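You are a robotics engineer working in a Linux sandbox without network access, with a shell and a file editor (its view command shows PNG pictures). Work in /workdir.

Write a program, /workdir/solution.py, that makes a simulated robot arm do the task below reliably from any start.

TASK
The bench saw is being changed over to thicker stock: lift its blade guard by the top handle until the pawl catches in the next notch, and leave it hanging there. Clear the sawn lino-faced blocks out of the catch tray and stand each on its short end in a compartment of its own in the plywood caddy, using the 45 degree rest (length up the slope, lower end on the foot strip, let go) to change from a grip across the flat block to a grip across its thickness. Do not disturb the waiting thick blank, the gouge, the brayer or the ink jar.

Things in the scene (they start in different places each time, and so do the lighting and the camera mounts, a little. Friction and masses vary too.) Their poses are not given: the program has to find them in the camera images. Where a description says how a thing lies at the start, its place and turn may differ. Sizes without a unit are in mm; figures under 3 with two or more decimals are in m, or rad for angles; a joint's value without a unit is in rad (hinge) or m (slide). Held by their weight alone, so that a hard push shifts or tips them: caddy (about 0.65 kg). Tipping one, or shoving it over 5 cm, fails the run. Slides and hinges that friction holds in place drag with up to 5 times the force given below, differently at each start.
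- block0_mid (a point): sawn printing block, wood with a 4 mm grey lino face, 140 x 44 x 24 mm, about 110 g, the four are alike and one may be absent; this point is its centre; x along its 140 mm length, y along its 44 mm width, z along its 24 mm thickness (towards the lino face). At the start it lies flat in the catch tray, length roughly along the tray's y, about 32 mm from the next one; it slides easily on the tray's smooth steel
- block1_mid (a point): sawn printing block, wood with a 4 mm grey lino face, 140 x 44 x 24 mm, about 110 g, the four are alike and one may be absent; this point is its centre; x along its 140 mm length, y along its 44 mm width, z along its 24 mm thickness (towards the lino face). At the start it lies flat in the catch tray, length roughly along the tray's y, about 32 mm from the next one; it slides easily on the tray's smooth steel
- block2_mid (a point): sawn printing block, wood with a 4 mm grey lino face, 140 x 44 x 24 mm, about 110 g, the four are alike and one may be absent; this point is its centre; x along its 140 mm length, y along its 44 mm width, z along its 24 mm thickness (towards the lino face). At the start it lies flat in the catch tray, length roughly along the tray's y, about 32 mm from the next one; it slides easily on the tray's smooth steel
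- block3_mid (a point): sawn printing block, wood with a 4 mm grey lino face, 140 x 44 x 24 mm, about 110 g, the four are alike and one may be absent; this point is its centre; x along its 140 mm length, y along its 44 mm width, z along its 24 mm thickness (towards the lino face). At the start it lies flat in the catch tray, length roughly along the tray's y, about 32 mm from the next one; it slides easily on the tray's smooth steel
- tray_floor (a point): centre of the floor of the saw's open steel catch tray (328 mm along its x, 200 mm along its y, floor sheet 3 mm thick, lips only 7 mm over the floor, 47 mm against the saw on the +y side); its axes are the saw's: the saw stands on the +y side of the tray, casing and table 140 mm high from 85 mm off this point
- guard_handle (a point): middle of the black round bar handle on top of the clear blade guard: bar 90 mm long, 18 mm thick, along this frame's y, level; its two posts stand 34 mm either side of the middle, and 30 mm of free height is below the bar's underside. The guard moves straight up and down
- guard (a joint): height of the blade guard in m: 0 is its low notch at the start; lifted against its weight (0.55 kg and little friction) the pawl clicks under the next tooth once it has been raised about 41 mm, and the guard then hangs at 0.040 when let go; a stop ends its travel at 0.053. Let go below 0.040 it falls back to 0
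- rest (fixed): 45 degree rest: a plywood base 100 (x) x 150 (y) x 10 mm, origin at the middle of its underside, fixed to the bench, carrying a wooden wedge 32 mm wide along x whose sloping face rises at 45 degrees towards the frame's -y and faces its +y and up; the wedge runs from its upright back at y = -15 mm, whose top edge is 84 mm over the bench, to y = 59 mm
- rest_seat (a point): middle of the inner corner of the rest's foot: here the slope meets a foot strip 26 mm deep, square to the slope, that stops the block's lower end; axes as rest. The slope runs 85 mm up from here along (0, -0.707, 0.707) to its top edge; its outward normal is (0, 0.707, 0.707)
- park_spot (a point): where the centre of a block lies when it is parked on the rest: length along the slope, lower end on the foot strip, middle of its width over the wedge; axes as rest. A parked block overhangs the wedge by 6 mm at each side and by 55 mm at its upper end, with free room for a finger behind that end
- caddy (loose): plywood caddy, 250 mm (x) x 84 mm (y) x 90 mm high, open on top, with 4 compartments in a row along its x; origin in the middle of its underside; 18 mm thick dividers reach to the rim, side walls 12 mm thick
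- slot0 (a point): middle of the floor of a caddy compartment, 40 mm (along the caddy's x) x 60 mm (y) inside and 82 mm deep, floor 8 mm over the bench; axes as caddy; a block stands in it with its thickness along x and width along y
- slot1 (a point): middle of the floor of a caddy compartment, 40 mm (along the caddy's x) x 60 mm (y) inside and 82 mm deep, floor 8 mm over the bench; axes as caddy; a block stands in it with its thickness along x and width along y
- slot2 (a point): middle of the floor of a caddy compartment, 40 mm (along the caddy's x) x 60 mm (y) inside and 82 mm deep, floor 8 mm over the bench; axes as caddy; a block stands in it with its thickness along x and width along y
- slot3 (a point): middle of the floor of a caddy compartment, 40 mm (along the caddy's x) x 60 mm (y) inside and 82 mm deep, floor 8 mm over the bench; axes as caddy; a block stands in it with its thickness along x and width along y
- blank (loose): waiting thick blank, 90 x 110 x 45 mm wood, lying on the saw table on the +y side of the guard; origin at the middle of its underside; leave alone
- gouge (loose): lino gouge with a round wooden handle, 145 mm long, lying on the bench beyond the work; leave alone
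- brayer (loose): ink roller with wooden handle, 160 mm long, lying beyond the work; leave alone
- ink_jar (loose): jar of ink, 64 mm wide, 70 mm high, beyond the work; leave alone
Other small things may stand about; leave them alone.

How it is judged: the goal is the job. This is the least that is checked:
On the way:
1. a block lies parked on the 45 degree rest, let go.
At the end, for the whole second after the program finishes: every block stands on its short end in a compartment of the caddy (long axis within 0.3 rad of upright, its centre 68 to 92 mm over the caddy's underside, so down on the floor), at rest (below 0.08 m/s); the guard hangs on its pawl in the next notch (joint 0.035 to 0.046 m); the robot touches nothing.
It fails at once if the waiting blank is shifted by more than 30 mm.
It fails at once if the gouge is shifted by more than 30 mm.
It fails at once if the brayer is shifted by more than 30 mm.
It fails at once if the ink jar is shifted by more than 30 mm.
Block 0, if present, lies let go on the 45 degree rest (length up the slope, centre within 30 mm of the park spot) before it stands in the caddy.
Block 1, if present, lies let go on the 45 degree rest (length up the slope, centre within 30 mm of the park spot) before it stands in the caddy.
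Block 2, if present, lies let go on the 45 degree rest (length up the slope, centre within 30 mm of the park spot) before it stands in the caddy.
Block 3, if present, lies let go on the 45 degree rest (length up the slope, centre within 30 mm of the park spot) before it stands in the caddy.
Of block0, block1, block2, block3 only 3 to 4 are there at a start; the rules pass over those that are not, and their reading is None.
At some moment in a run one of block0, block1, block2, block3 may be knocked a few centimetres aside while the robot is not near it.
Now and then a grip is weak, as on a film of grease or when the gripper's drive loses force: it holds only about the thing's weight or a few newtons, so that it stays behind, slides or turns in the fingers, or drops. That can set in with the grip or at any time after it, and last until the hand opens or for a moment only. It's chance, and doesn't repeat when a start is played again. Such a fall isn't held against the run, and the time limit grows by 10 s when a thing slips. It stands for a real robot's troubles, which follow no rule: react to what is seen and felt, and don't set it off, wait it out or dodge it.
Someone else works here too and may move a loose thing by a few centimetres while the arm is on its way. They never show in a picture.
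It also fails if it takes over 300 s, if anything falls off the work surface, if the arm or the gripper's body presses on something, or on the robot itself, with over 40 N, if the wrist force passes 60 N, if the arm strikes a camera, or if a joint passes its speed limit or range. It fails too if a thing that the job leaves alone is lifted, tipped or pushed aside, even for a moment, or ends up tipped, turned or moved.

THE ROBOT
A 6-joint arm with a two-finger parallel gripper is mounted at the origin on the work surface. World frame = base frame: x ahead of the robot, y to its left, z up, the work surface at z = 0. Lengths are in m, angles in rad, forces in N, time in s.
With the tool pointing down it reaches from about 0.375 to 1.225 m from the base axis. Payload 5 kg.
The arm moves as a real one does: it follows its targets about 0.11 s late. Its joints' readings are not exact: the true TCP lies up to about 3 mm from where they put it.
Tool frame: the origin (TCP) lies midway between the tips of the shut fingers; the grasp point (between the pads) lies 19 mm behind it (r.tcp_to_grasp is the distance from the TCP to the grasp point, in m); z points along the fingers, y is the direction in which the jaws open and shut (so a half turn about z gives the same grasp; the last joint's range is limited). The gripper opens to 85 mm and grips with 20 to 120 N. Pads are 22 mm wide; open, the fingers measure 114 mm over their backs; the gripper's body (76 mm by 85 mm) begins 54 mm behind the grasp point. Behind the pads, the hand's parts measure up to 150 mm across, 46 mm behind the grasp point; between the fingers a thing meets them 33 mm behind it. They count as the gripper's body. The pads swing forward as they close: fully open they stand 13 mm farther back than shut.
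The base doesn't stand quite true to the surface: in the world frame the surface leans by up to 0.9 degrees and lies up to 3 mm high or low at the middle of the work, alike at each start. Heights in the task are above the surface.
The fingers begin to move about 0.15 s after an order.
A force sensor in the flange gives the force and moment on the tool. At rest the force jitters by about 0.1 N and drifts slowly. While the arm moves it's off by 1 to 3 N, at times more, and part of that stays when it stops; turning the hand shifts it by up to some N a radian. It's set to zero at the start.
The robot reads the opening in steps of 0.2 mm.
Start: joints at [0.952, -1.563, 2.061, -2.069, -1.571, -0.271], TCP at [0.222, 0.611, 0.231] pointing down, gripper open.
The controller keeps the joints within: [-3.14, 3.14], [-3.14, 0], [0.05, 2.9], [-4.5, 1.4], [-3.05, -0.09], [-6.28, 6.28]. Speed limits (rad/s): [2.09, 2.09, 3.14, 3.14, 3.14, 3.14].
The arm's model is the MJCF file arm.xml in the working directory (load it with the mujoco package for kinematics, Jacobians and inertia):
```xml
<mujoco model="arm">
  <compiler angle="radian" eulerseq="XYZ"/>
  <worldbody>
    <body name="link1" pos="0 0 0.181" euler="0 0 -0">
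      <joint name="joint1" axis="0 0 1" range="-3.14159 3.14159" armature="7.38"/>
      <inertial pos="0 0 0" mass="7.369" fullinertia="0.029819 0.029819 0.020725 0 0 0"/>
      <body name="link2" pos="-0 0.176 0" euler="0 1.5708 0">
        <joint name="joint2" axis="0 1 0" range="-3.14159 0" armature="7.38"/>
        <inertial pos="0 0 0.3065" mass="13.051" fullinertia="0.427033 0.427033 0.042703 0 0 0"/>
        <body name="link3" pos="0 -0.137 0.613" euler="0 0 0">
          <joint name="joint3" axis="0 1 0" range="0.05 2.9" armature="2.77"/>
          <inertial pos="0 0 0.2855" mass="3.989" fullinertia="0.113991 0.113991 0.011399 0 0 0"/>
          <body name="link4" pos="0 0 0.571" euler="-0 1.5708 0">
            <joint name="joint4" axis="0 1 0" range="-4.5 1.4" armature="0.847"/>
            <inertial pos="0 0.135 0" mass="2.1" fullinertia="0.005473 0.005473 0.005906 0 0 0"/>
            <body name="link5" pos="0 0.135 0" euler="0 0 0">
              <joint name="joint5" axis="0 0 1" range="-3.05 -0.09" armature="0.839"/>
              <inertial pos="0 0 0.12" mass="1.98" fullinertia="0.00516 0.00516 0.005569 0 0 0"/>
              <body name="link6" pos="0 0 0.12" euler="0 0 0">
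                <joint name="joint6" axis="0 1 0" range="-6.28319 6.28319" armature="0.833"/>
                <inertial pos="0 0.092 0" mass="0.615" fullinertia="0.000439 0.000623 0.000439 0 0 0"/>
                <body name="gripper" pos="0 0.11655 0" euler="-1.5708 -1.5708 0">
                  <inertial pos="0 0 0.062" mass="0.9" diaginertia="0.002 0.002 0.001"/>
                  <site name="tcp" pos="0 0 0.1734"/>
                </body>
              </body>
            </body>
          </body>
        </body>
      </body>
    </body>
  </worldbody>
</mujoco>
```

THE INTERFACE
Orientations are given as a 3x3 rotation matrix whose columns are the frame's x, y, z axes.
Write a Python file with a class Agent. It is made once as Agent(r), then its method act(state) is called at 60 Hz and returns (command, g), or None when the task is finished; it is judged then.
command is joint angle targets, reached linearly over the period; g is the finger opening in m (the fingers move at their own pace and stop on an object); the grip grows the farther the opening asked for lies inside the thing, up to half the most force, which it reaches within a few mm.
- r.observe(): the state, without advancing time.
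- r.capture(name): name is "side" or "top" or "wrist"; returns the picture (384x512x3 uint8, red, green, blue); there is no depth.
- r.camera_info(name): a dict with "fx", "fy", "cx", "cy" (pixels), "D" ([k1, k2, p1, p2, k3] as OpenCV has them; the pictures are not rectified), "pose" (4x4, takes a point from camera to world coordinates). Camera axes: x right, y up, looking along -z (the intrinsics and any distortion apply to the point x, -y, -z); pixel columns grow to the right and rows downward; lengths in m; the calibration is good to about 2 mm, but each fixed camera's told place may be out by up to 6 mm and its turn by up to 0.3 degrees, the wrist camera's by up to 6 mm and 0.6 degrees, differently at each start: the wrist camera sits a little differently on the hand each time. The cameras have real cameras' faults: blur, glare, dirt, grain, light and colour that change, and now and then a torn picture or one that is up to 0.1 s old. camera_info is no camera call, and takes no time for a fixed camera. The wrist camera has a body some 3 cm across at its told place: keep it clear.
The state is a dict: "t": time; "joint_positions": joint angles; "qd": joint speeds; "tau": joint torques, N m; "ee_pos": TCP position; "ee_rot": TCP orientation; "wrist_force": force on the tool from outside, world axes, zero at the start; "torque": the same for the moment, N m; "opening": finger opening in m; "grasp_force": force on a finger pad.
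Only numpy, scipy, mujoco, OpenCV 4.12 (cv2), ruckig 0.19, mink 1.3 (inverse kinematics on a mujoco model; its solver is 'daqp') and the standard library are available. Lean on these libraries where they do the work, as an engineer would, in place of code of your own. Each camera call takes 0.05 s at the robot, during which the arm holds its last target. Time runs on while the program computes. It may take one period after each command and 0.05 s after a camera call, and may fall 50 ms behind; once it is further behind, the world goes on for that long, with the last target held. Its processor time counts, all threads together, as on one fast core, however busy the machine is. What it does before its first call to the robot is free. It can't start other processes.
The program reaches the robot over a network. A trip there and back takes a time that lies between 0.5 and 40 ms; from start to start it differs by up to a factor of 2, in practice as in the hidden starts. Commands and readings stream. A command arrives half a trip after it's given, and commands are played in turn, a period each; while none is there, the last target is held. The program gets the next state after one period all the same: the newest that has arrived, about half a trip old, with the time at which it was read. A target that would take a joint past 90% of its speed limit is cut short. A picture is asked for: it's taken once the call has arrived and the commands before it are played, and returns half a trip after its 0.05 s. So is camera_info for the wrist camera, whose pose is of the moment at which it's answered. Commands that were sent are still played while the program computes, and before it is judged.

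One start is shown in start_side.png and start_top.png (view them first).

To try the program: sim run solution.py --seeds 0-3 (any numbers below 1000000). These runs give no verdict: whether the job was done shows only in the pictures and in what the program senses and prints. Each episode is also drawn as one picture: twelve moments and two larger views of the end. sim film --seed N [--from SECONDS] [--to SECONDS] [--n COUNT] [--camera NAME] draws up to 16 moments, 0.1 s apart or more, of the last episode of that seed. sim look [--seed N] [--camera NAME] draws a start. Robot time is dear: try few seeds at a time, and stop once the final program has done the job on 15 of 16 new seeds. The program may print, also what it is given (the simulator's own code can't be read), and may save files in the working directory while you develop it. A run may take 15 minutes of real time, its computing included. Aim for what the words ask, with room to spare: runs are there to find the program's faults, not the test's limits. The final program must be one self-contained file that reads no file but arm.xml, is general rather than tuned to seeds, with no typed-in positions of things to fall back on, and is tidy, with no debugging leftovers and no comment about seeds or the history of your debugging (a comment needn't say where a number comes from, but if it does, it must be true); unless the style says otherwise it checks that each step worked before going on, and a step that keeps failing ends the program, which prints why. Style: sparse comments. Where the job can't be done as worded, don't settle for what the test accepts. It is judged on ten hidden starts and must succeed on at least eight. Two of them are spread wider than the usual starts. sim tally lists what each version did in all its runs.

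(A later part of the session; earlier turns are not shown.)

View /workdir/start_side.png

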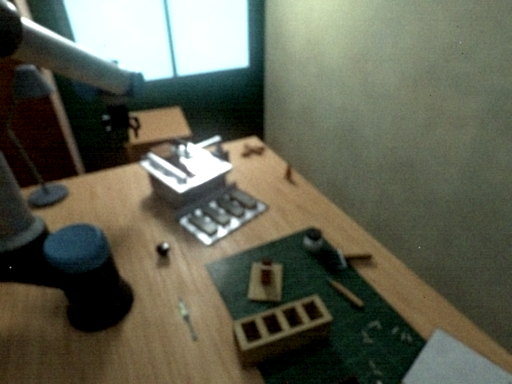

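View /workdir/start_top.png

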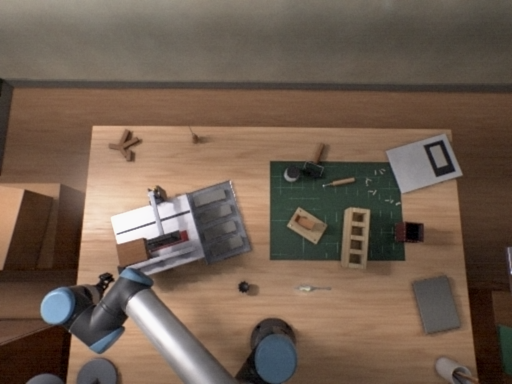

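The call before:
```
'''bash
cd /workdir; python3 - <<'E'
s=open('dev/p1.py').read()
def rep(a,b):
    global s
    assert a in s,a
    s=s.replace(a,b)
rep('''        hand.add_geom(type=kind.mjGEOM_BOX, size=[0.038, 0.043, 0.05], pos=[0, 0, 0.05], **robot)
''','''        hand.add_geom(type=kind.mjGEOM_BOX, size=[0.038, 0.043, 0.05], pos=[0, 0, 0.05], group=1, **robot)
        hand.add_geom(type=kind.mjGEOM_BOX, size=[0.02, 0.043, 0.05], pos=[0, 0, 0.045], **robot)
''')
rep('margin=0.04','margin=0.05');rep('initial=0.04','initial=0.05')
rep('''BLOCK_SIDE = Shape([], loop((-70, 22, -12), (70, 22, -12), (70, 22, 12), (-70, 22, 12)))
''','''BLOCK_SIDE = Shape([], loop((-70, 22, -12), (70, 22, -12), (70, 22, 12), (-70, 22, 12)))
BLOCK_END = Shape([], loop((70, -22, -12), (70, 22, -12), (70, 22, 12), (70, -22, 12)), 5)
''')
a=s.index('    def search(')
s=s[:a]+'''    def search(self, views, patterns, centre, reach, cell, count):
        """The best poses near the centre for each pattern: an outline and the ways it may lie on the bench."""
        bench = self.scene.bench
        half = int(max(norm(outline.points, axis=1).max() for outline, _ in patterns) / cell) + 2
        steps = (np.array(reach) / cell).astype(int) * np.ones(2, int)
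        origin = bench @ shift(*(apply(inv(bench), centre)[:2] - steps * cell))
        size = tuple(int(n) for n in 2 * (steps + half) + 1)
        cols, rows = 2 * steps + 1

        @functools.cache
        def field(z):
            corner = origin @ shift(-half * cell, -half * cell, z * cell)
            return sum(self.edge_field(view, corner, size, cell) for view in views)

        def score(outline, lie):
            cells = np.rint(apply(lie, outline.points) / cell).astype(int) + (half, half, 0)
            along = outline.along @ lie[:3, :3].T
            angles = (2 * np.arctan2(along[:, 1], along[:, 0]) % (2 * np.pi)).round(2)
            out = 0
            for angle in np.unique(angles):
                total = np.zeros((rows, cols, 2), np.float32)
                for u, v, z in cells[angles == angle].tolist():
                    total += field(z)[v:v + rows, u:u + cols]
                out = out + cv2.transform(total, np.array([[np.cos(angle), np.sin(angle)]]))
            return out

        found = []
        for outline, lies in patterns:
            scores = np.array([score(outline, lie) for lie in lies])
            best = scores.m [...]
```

```text
seed 1: ran (173.34 s, 5.46 s of it while the program computed)
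  peaks (forces smoothed over 0.04 s; joint_speed as a share of its limit): {'wrist_N': 16.87, 'joint_speed': 0.76}; upsets: ['block2 knocked at 63.7 s']
  printed:
     13.8 s  [7] #calib [ 0.0036 -0.002   0.0011] [0.0048 0.0027 0.0012] [0.87, 0.9, 0.87]
     16.0 s  [8] #guard 0.73 [ 0.     -0.0003  0.    ]
     28.6 s  [10] #guard 0.80 [ 0.     -0.0004  0.0398]
     28.6 s  [10] the guard hangs in the next notch
     31.8 s  [12] #cand 0.86 [-0.113   0.0056  0.0153] [-0.0005  0.0001 -1.5602]
     31.8 s  [12] #cand 0.84 [ 0.0408 -0.0045  0.0152] [-0.0004 -0.0001 -1.6112]
     31.8 s  [12] #cand 0.84 [ 0.1147 -0.0061  0.0153] [-0.0002 -0.0001 -1.5343]
     31.8 s  [12] #cand 0.83 [-0.0399  0.0044  0.0152] [-0.0003 -0.0001 -1.5847]
     31.8 s  [12] #pick gap 0.0074 cost 0.00
     33.5 s  [13] #hover 0.87 [ 0.0008 -0.0005 -0.    ] [ 0.0001  0.0003 -0.0049]
     39.8 s  [14] #in hand 0.84 0.83 [-0.0011  0.     -0.0007] [-0.      0.0102 -0.    ]
     44.0 s  [14] #seated False False [ 0.0023 -0.0001  0.0003]
     45.3 s  [15] #regrip merit 0.029
     47.5 s  [16] #parked 0.78 [0.0013 0.0003 0.0001] [ 0.0009 -0.0076 -0.0085]
     53.8 s  [17] #in hand 0.82 0.81 [-0.0018 -0.0007  0.    ] [ 0.     -0.      0.0151]
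     53.8 s  [17] #caddy 0.88 [-0.0002  0.0002 -0.0001] [ 0.     -0.     -0.0003]
     61.5 s  [17] #floor 0.0033
     62.7 s  [18] #stored 0.83 [-0.0002  0.0005 -0.0002]
     62.7 s  [18] a block stands in compartment 0
     66.5 s  [20] #cand 0.86 [-0.113   0.0056  0.0153] [-0.0005  0.0001 -1.5598]
     66.5 s  [20] #cand 0.82 [ 0.1147 -0.006   0.0153] [-0.0002 -0.0001 -1.5337]
     66.5 s  [20] #cand 0.82 [-0.0399  0.0044  0.0152] [-0.0004 -0.0001 -1.5844]
     66.5 s  [20] #pick gap 0.0080 cost 0.00
     68.1 s  [21] #hover 0.87 [ 0.0002 -0.0005 -0.0001] [ 0.0002 -0.0002 -0.0049]
     74.2 s  [22] #in hand 0.84 0.83 [-0.0013  0.     -0.0014] [ 0.     -0.0108 -0.    ]
     78.5 s  [22] #seated False False [ 0.0015 -0.0001 -0.0003]
     79.8 s  [23] #regrip merit 0.029
     81.9 s  [24] #parked 0.78 [ 0.0008  0.0003 -0.0002] [ 0.0006 -0.0054 -0.0051]
     88.4 s  [25] #in hand 0.81 0.74 [-0.0013  0.0001  0.    ] [ 0.     -0.      0.0101]
     88.4 s  [25] #caddy 0.83 [-0.0012  0.0011 -0.    ] [ 0.     -0.     -0.0141]
     96.3 s  [25] #floor 0.0003
     97.5 s  [26] #stored 0.87 [-0.0004  0.      0.0001]
     97.5 s  [26] a block stands in compartment 1
    101.3 s  [28] #cand 0.86 [-0.113   0.0056  0.0153] [-0.0005  0.0001 -1.5602]
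    101.3 s  [28] #cand 0.81 [-0.0399  0.0044  0.0152] [-0.0004 -0.     -1.5846]
    101.3 s  [28] #pick gap 0.0057 cost 0.00
    103.2 s  [29] #hover 0.85 [ 0.0006 -0.001  -0.    ] [ 0.0002  0.0001 -0.0006]
    109.7 s  [30] #in hand 0.84 0.82 [-0.0007 -0.     -0.0008] [ 0.      0.0141 -0.    ]
    113.9 s  [30] #seated False False [ 0.0023 -0.      0.0002]
    115.1 s  [31] #regrip merit 0.029
    117.3 s  [32] #parked 0.80 [ 0.0013 -0.      0.0002] [ 0.002  -0.0059 -0.0017]
    123.8 s  [33] #in hand 0.79 0.70 [-0.0012  0.0004  0.    ] [0.     0.     0.0061]
    123.8 s  [33] #caddy 0.82 [-0.      0.0002  0.    ] [-0.     0.     0.003]
    131.6 s  [33] #floor 0.0008
    132.8 s  [34] #stored 0.83 [-0.0001  0.0001  0.    ]
    132.8 s  [34] a block stands in compartment 2
    136.7 s  [36] #cand 0.81 [-0.0399  0.0044  0.0152] [-0.0003 -0.0001 -1.5843]
    136.7 s  [36] #cand 0.37 [ 0.131  -0.0316  0.0152] [ 0.0001  0.0003 -1.5675]
    136.7 s  [36] #pick gap 0.0080 cost 0.00
    138.3 s  [37] #hover 0.85 [ 0.0002 -0.0003 -0.    ] [ 0.0001 -0.0001 -0.0062]
    144.7 s  [38] #in hand 0.85 0.83 [-0.0005 -0.     -0.0007] [-0.      0.0127 -0.    ]
    148.9 s  [38] #seated False False [ 0.0021 -0.      0.0002]
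    150.2 s  [39] #regrip merit 0.029
    152.4 s  [40] #parked 0.80 [0.0012 0.0005 0.0009] [ 0.0003  0.0047 -0.01  ]
    159.0 s  [41] #in hand 0.85 0.80 [-0.0009 -0.0006  0.    ] [-0.     -0.      0.0148]
    159.0 s  [41] #caddy 0.83 [0.     0.     0.0001] [-0.      0.     -0.0008]
    166.8 s  [41] #floor 0.0008
    168.0 s  [42] #stored 0.85 [-0.0003  0.0003 -0.0004]
    168.0 s  [42] a block stands in compartment 3
    171.9 s  [44] done: 4 blocks stand in the caddy
    data/run_220277293.pkl bench [ 0.0041 -0.0004  1.     -0.0038] z@.6 -0.0013765752170643406
seed 2: stopped at 60.38 s: the force at the wrist passed 60 N (60.38 s, 7.27 s of it while the program computed)
  peaks (forces smoothed over 0.04 s; joint_speed as a share of its limit): {'wrist_N': 87.63, 'joint_speed': 0.75}; upsets: ['block3 knocked at 58.8 s']
  printed:
     13.5 s  [7] #calib [-0.0004 -0.0036 -0.0009] [ 0.0024 -0.0039 -0.0041] [0.85, 0.91, 0.91]
     15.5 s  [8] #guard 0.84 [-0.      0.0001  0.0005]
     28.2 s  [10] #guard 0.73 [-0.      0.0004  0.0414]
     28.2 s  [10] the guard hangs in the next notch
     31.4 s  [12] #cand 0.65 [ 0.1162 -0.0016  0.0153] [-0.0003  0.0001  1.5452]
     31.4 s  [12] #cand 0.63 [-0.0367  0.0019  0.0153] [-0.      0.0001  1.563 ]
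     31.4 s  [12] #cand 0.56 [ 0.04   -0.0057  0.0153] [-0.      0.0001 -1.5224]
     31.4 s  [12] #pick gap 0.0080 cost 0.00
     33.1 s  [13] #hover 0.79 [ 0.0011  0.0009 -0.0001] [-0.      0.0007  0.007 ]
     37.0 s  [13] recovering: the grip is weak
     42.3 s  [16] #spot 0.67 [0.4879 0.2489 0.0373] [-0.    0.25  0.97] 0.63 [0.5144 0.0301 0.0378] [0.01 1.   0.05] 0.63 [0.5035 0.0297 0.0336] [0.19 0.98 0.06] 0.62 [0.5184 0.0296 0.034 ] [0.19 0.98 0.06]
     42.3 s  [16] #spot 0.72 [0.4879 0.25   0.0378] [-0.0013  0.358   0.9337]
     42.3 s  [16] #pick gap -0.0408 cost 2.15
     42.3 s  [16] recovering: there is no clear way for the arm
     49.1 s  [19] #spot 0.69 [0.4163 0.3036 0.1098] [-0.  1. -0.] 0.66 [0.3993 0.3216 0.033 ] [ 0.21  0.98 -0.01] 0.64 [0.4068 0.3138 0.0107] [0. 0. 1.] 0.62 [0.3988 0.321  0.0202] [-0.    1.   -0.03]
     49.1 s  [19] #spot 0.66 [0.4166 0.3039 0.1097] [-0.0028  1.     -0.0074]
     49.1 s  [19] #pick gap -0.0214 cost 1.05
     49.1 s  [19] recovering: there is no clear way for the arm
     56.1 s  [22] #spot 0.66 [0.4967 0.2871 0.0684] [ 1. -0. -0.] 0.63 [0.4166 0.3001 0.1098] [-0.  1.  0.] 0.59 [0.4728 0.2895 0.0682] [ 1.    0.01 -0.  ] 0.59 [0.4154 0.2529 0.0682] [ 1.   -0.03  0.01]
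     56.1 s  [22] #spot 0.66 [0.4969 0.2869 0.0685] [1.     0.0019 0.002 ]
     56.1 s  [22] #pick gap -0.0315 cost 3.50
seed 3: ran (139.61 s, 4.33 s of it while the program computed)
  peaks (forces smoothed over 0.04 s; joint_speed as a share of its limit): {'wrist_N': 19.54, 'joint_speed': 0.75}; upsets: ['caddy was moved 25 mm at 11.0 s', 'block3 knocked at 65.1 s']
  printed:
     13.5 s  [7] #calib [-0.0008  0.0005  0.0035] [0.0057 0.0043 0.0015] [0.88, 0.88, 0.86]
     15.6 s  [8] #guard 0.77 [-0.      0.0003  0.0004]
     28.4 s  [10] #guard 0.74 [-0.      0.0003  0.0401]
     28.4 s  [10] the guard hangs in the next notch
     31.7 s  [12] #cand 0.79 [0.1158 0.0045 0.0149] [-0.0004 -0.0002 -1.6315]
     31.7 s  [12] #cand 0.76 [0.0391 0.0047 0.0149] [-0.0004 -0.0002 -1.5901]
     31.7 s  [12] #cand 0.72 [-0.1134 -0.0003  0.0149] [-0.0004 -0.0002 -1.5398]
     31.7 s  [12] #pick gap 0.0080 cost 0.00
     33.5 s  [13] #hover 0.81 [-0.0009 -0.0008 -0.    ] [ 0.     -0.0002  0.0044]
     40.5 s  [14] #in hand 0.81 0.90 [ 0.      0.     -0.0057] [ 0.     -0.0247  0.    ]
     44.9 s  [14] #seated False False [ 0.0008 -0.0001 -0.0022]
     46.1 s  [15] #regrip merit 0.029
     48.1 s  [16] #parked 0.86 [0.0012 0.0008 0.0006] [ 0.0009  0.023  -0.0032]
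     54.8 s  [17] #in hand 0.82 0.82 [-0.0011 -0.0004  0.    ] [0.     0.     0.0121]
     54.8 s  [17] #caddy 0.88 [-0.0161  0.0185 -0.0001] [ 0.      0.     -0.0004]
     62.9 s  [17] #floor 0.0007
     64.1 s  [18] #stored 0.71 [ 0.0001 -0.0001  0.0006]
     64.1 s  [18] a block stands in compartment 0
     67.0 s  [20] #cand 0.77 [0.039  0.0048 0.0149] [-0.0004 -0.0003 -1.5907]
     67.0 s  [20] #cand 0.72 [-0.1135 -0.0003  0.0149] [-0.0004 -0.0002 -1.5385]
     67.0 s  [20] #pick gap 0.0080 cost 0.00
     68.7 s  [21] #hover 0.81 [ 0.0002 -0.0006 -0.    ] [-0.      0.0001  0.0012]
     75.7 s  [22] #in hand 0.89 0.89 [-0.0014  0.     -0.0012] [0.     0.0093 0.    ]
     80.7 s  [22] #seated False False [-0.0058  0.0001 -0.0012]
     81.9 s  [23] #regrip merit 0.029
     83.9 s  [24] #parked 0.84 [0.0008 0.001  0.0006] [-0.0033  0.0074 -0.0043]
     90.8 s  [25] #in hand 0.79 0.79 [-0.001  -0.0002  0.    ] [-0.      0.      0.0127]
     90.8 s  [25] #caddy 0.86 [-0.0006  0.0011 -0.    ] [-0.    0.   -0.01]
     98.8 s  [25] #floor 0.0010
    100.0 s  [26] #stored 0.73 [-0.0001 -0.      0.0005]
    100.0 s  [26] a block stands in compartment 1
    102.8 s  [28] #cand 0.72 [-0.1134 -0.0004  0.0149] [-0.0004 -0.0002 -1.5398]
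    102.8 s  [28] #cand 0.43 [ 0.1322 -0.0328  0.0149] [ 0.0001  0.0002 -1.6173]
    102.8 s  [28] #pick gap 0.0080 cost 0.00
    104.6 s  [29] #hover 0.77 [-0.     -0.0011 -0.    ] [-0.     -0.0001  0.0052]
    111.4 s  [30] #in hand 0.91 0.91 [-0.0003 -0.     -0.0009] [ 0.      0.0204 -0.    ]
    115.8 s  [30] #seated False False [ 0.0013 -0.0001 -0.0003]
    117.0 s  [31] #regrip merit 0.029
    119.0 s  [32] #parked 0.86 [0.0008 0.0008 0.0006] [-0.0035  0.006  -0.0024]
    125.9 s  [33] #in hand 0.87 0.85 [-0.0011 -0.0001  0.    ] [ 0.     -0.      0.0108]
    125.9 s  [33] #caddy 0.87 [0.     0.0005 0.    ] [ 0.     -0.     -0.0021]
    133.8 s  [33] #floor 0.0008
    135.0 s  [34] #stored 0.77 [-0.0001 -0.      0.0007]
    135.0 s  [34] a block stands in compartment 3
    138.0 s  [36] #cand 0.43 [ 0.1322 -0.0328  0.0149] [ 0.0001  0.0002 -1.6175]
    138.0 s  [36] #cand 0.27 [-0.1291 -0.0331  0.0149] [ 0.0002  0.0002 -1.5731]
    138.0 s  [36] done: 3 blocks stand in the caddy
    data/run_220204115.pkl bench [ 0.0034  0.0008  1.     -0.0041] z@.6 -0.002032262838465555
seed 4: ran (173.97 s, 5.48 s of it while the program computed)
  peaks (forces smoothed over 0.04 s; joint_speed as a share of its limit): {'wrist_N': 23.34, 'joint_speed': 0.76}
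  printed:
     13.8 s  [7] #calib [-0.0004  0.0028 -0.0029] [0.0046 0.0021 0.002 ] [0.88, 0.88, 0.9]
     15.9 s  [8] #guard 0.81 [-0.     -0.0003 -0.0001]
     28.6 s  [10] #guard 0.75 [ 0.     -0.0002  0.0393]
     28.6 s  [10] the guard hangs in the next notch
     31.8 s  [12] #cand 0.78 [ 0.1164 -0.0105  0.0159] [ 0.0002  0.0002 -1.5436]
     31.8 s  [12] #cand 0.76 [-0.1141  0.0022  0.0159] [ 0.0004  0.0003 -1.5274]
     31.8 s  [12] #cand 0.76 [-0.0377  0.0079  0.0158] [-0.0003 -0.0003 -1.5682]
     31.8 s  [12] #cand 0.72 [0.0402 0.006  0.0158] [ 0.0002  0.0001 -1.5106]
     31.8 s  [12] #pick gap 0.0075 cost 0.00
     33.6 s  [13] #hover 0.79 [-0.002  -0.0003 -0.    ] [-0.0001 -0.0004 -0.0124]
     39.9 s  [14] #in hand 0.89 0.90 [-0.0026  0.     -0.0021] [-0.      0.0148 -0.    ]
     44.7 s  [14] #seated False False [ 0.0024  0.0001 -0.0078]
     45.9 s  [15] #regrip merit 0.029
     48.1 s  [16] #parked 0.87 [0.0015 0.0005 0.001 ] [ 0.0008  0.008  -0.007 ]
     54.5 s  [17] #in hand 0.87 0.82 [-0.0006 -0.0006  0.    ] [-0.     -0.      0.0145]
     54.5 s  [17] #caddy 0.86 [-0.0004  0.0002 -0.0003] [ 0.     -0.      0.0015]
     62.4 s  [17] #floor 0.0009
     63.6 s  [18] #stored 0.82 [-0.      0.0007 -0.0002]
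     63.6 s  [18] a block stands in compartment 0
     67.3 s  [20] #cand 0.76 [-0.0377  0.008   0.0158] [-0.0003 -0.0003 -1.5675]
     67.3 s  [20] #cand 0.76 [-0.1141  0.0028  0.0159] [ 0.0004  0.0003 -1.527 ]
     67.3 s  [20] #cand 0.72 [0.0401 0.0065 0.0158] [ 0.0002  0.0001 -1.51  ]
     67.3 s  [20] #pick gap 0.0080 cost 0.00
     69.2 s  [21] #hover 0.83 [-0.0002 -0.0008 -0.    ] [-0.     -0.0002 -0.0005]
     75.5 s  [22] #in hand 0.77 0.89 [-0.0006 -0.     -0.0061] [-0.     -0.0179 -0.    ]
     79.8 s  [22] #seated False False [ 0.0013 -0.0001 -0.0019]
     81.0 s  [23] #regrip merit 0.029
     83.2 s  [24] #parked 0.90 [ 0.0016 -0.0001  0.0012] [ 0.0009  0.023  -0.0011]
     89.7 s  [25] #in hand 0.88 0.82 [-0.0006 -0.0004  0.    ] [ 0.     -0.      0.0092]
     89.7 s  [25] #caddy 0.84 [ 0.0001 -0.0001 -0.0002] [0.    0.    0.001]
     97.5 s  [25] #floor 0.0011
     98.7 s  [26] #stored 0.80 [-0.0002  0.0008 -0.0001]
     98.7 s  [26] a block stands in compartment 1
    102.4 s  [28] #cand 0.76 [-0.1141  0.002   0.0159] [ 0.0005  0.0003 -1.527 ]
    102.4 s  [28] #cand 0.72 [0.0402 0.0062 0.0158] [ 0.0002  0.0001 -1.5089]
    102.4 s  [28] #pick gap 0.0080 cost 0.00
    104.3 s  [29] #hover 0.81 [-0.0038 -0.0013 -0.    ] [-0.0001 -0.      0.0065]
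    110.7 s  [30] #in hand 0.87 0.89 [-0.0006  0.     -0.002 ] [-0.     -0.0155 -0.    ]
    114.9 s  [30] #seated False False [ 0.0018 -0.0001 -0.0003]
    116.2 s  [31] #regrip merit 0.029
    118.4 s  [32] #parked 0.90 [ 0.0016 -0.0004  0.0011] [0.0012 0.0179 0.    ]
    124.9 s  [33] #in hand 0.89 0.83 [-0.0009 -0.0001  0.    ] [0.     0.     0.0094]
    124.9 s  [33] #caddy 0.86 [ 0.0001  0.     -0.0001] [-0.     -0.     -0.0016]
    132.6 s  [33] #floor 0.0009
    133.8 s  [34] #stored 0.80 [-0.0001  0.0007  0.0006]
    133.8 s  [34] a block stands in compartment 2
    137.6 s  [36] #cand 0.72 [0.0401 0.0063 0.0158] [ 0.0002  0.0001 -1.509 ]
    137.6 s  [36] #pick gap 0.0080 cost 0.00
    139.1 s  [37] #hover 0.78 [-0.0013 -0.001  -0.    ] [-0.     -0.0001 -0.0025]
    145.5 s  [38] #in hand 0.89 0.90 [-0.0027  0.     -0.0016] [ 0.      0.0222 -0.    ]
    149.6 s  [38] #seated False False [ 0.0019 -0.      0.0008]
    150.8 s  [39] #regrip merit 0.029
    153.1 s  [40] #parked 0.89 [ 0.0016 -0.0005  0.0011] [0.0037 0.0076 0.0056]
    159.7 s  [41] #in hand 0.86 0.82 [-0.001   0.0002  0.    ] [0.     0.     0.0023]
    159.7 s  [41] #caddy 0.88 [ 0.0001 -0.0001 -0.0001] [ 0.      0.     -0.0006]
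    167.4 s  [41] #floor 0.0006
    168.6 s  [42] #stored 0.79 [-0.0001  0.0007 -0.0004]
    168.6 s  [42] a block stands in compartment 3
    172.4 s  [44] done: 4 blocks stand in the caddy
    data/run_220292429.pkl bench [ 0.0045 -0.0019  1.     -0.0026] z@.6 0.00011516986731855252
seed 1 drawn, picture: /workdir/pics/film_9_1.png
seed 2 drawn, picture: /workdir/pics/film_9_2.png
seed 3 drawn, picture: /workdir/pics/film_9_3.png
seed 4 drawn, picture: /workdir/pics/film_9_4.png
4 run

real	8m48.463s
user	0m0.055s
sys	0m0.018s
```

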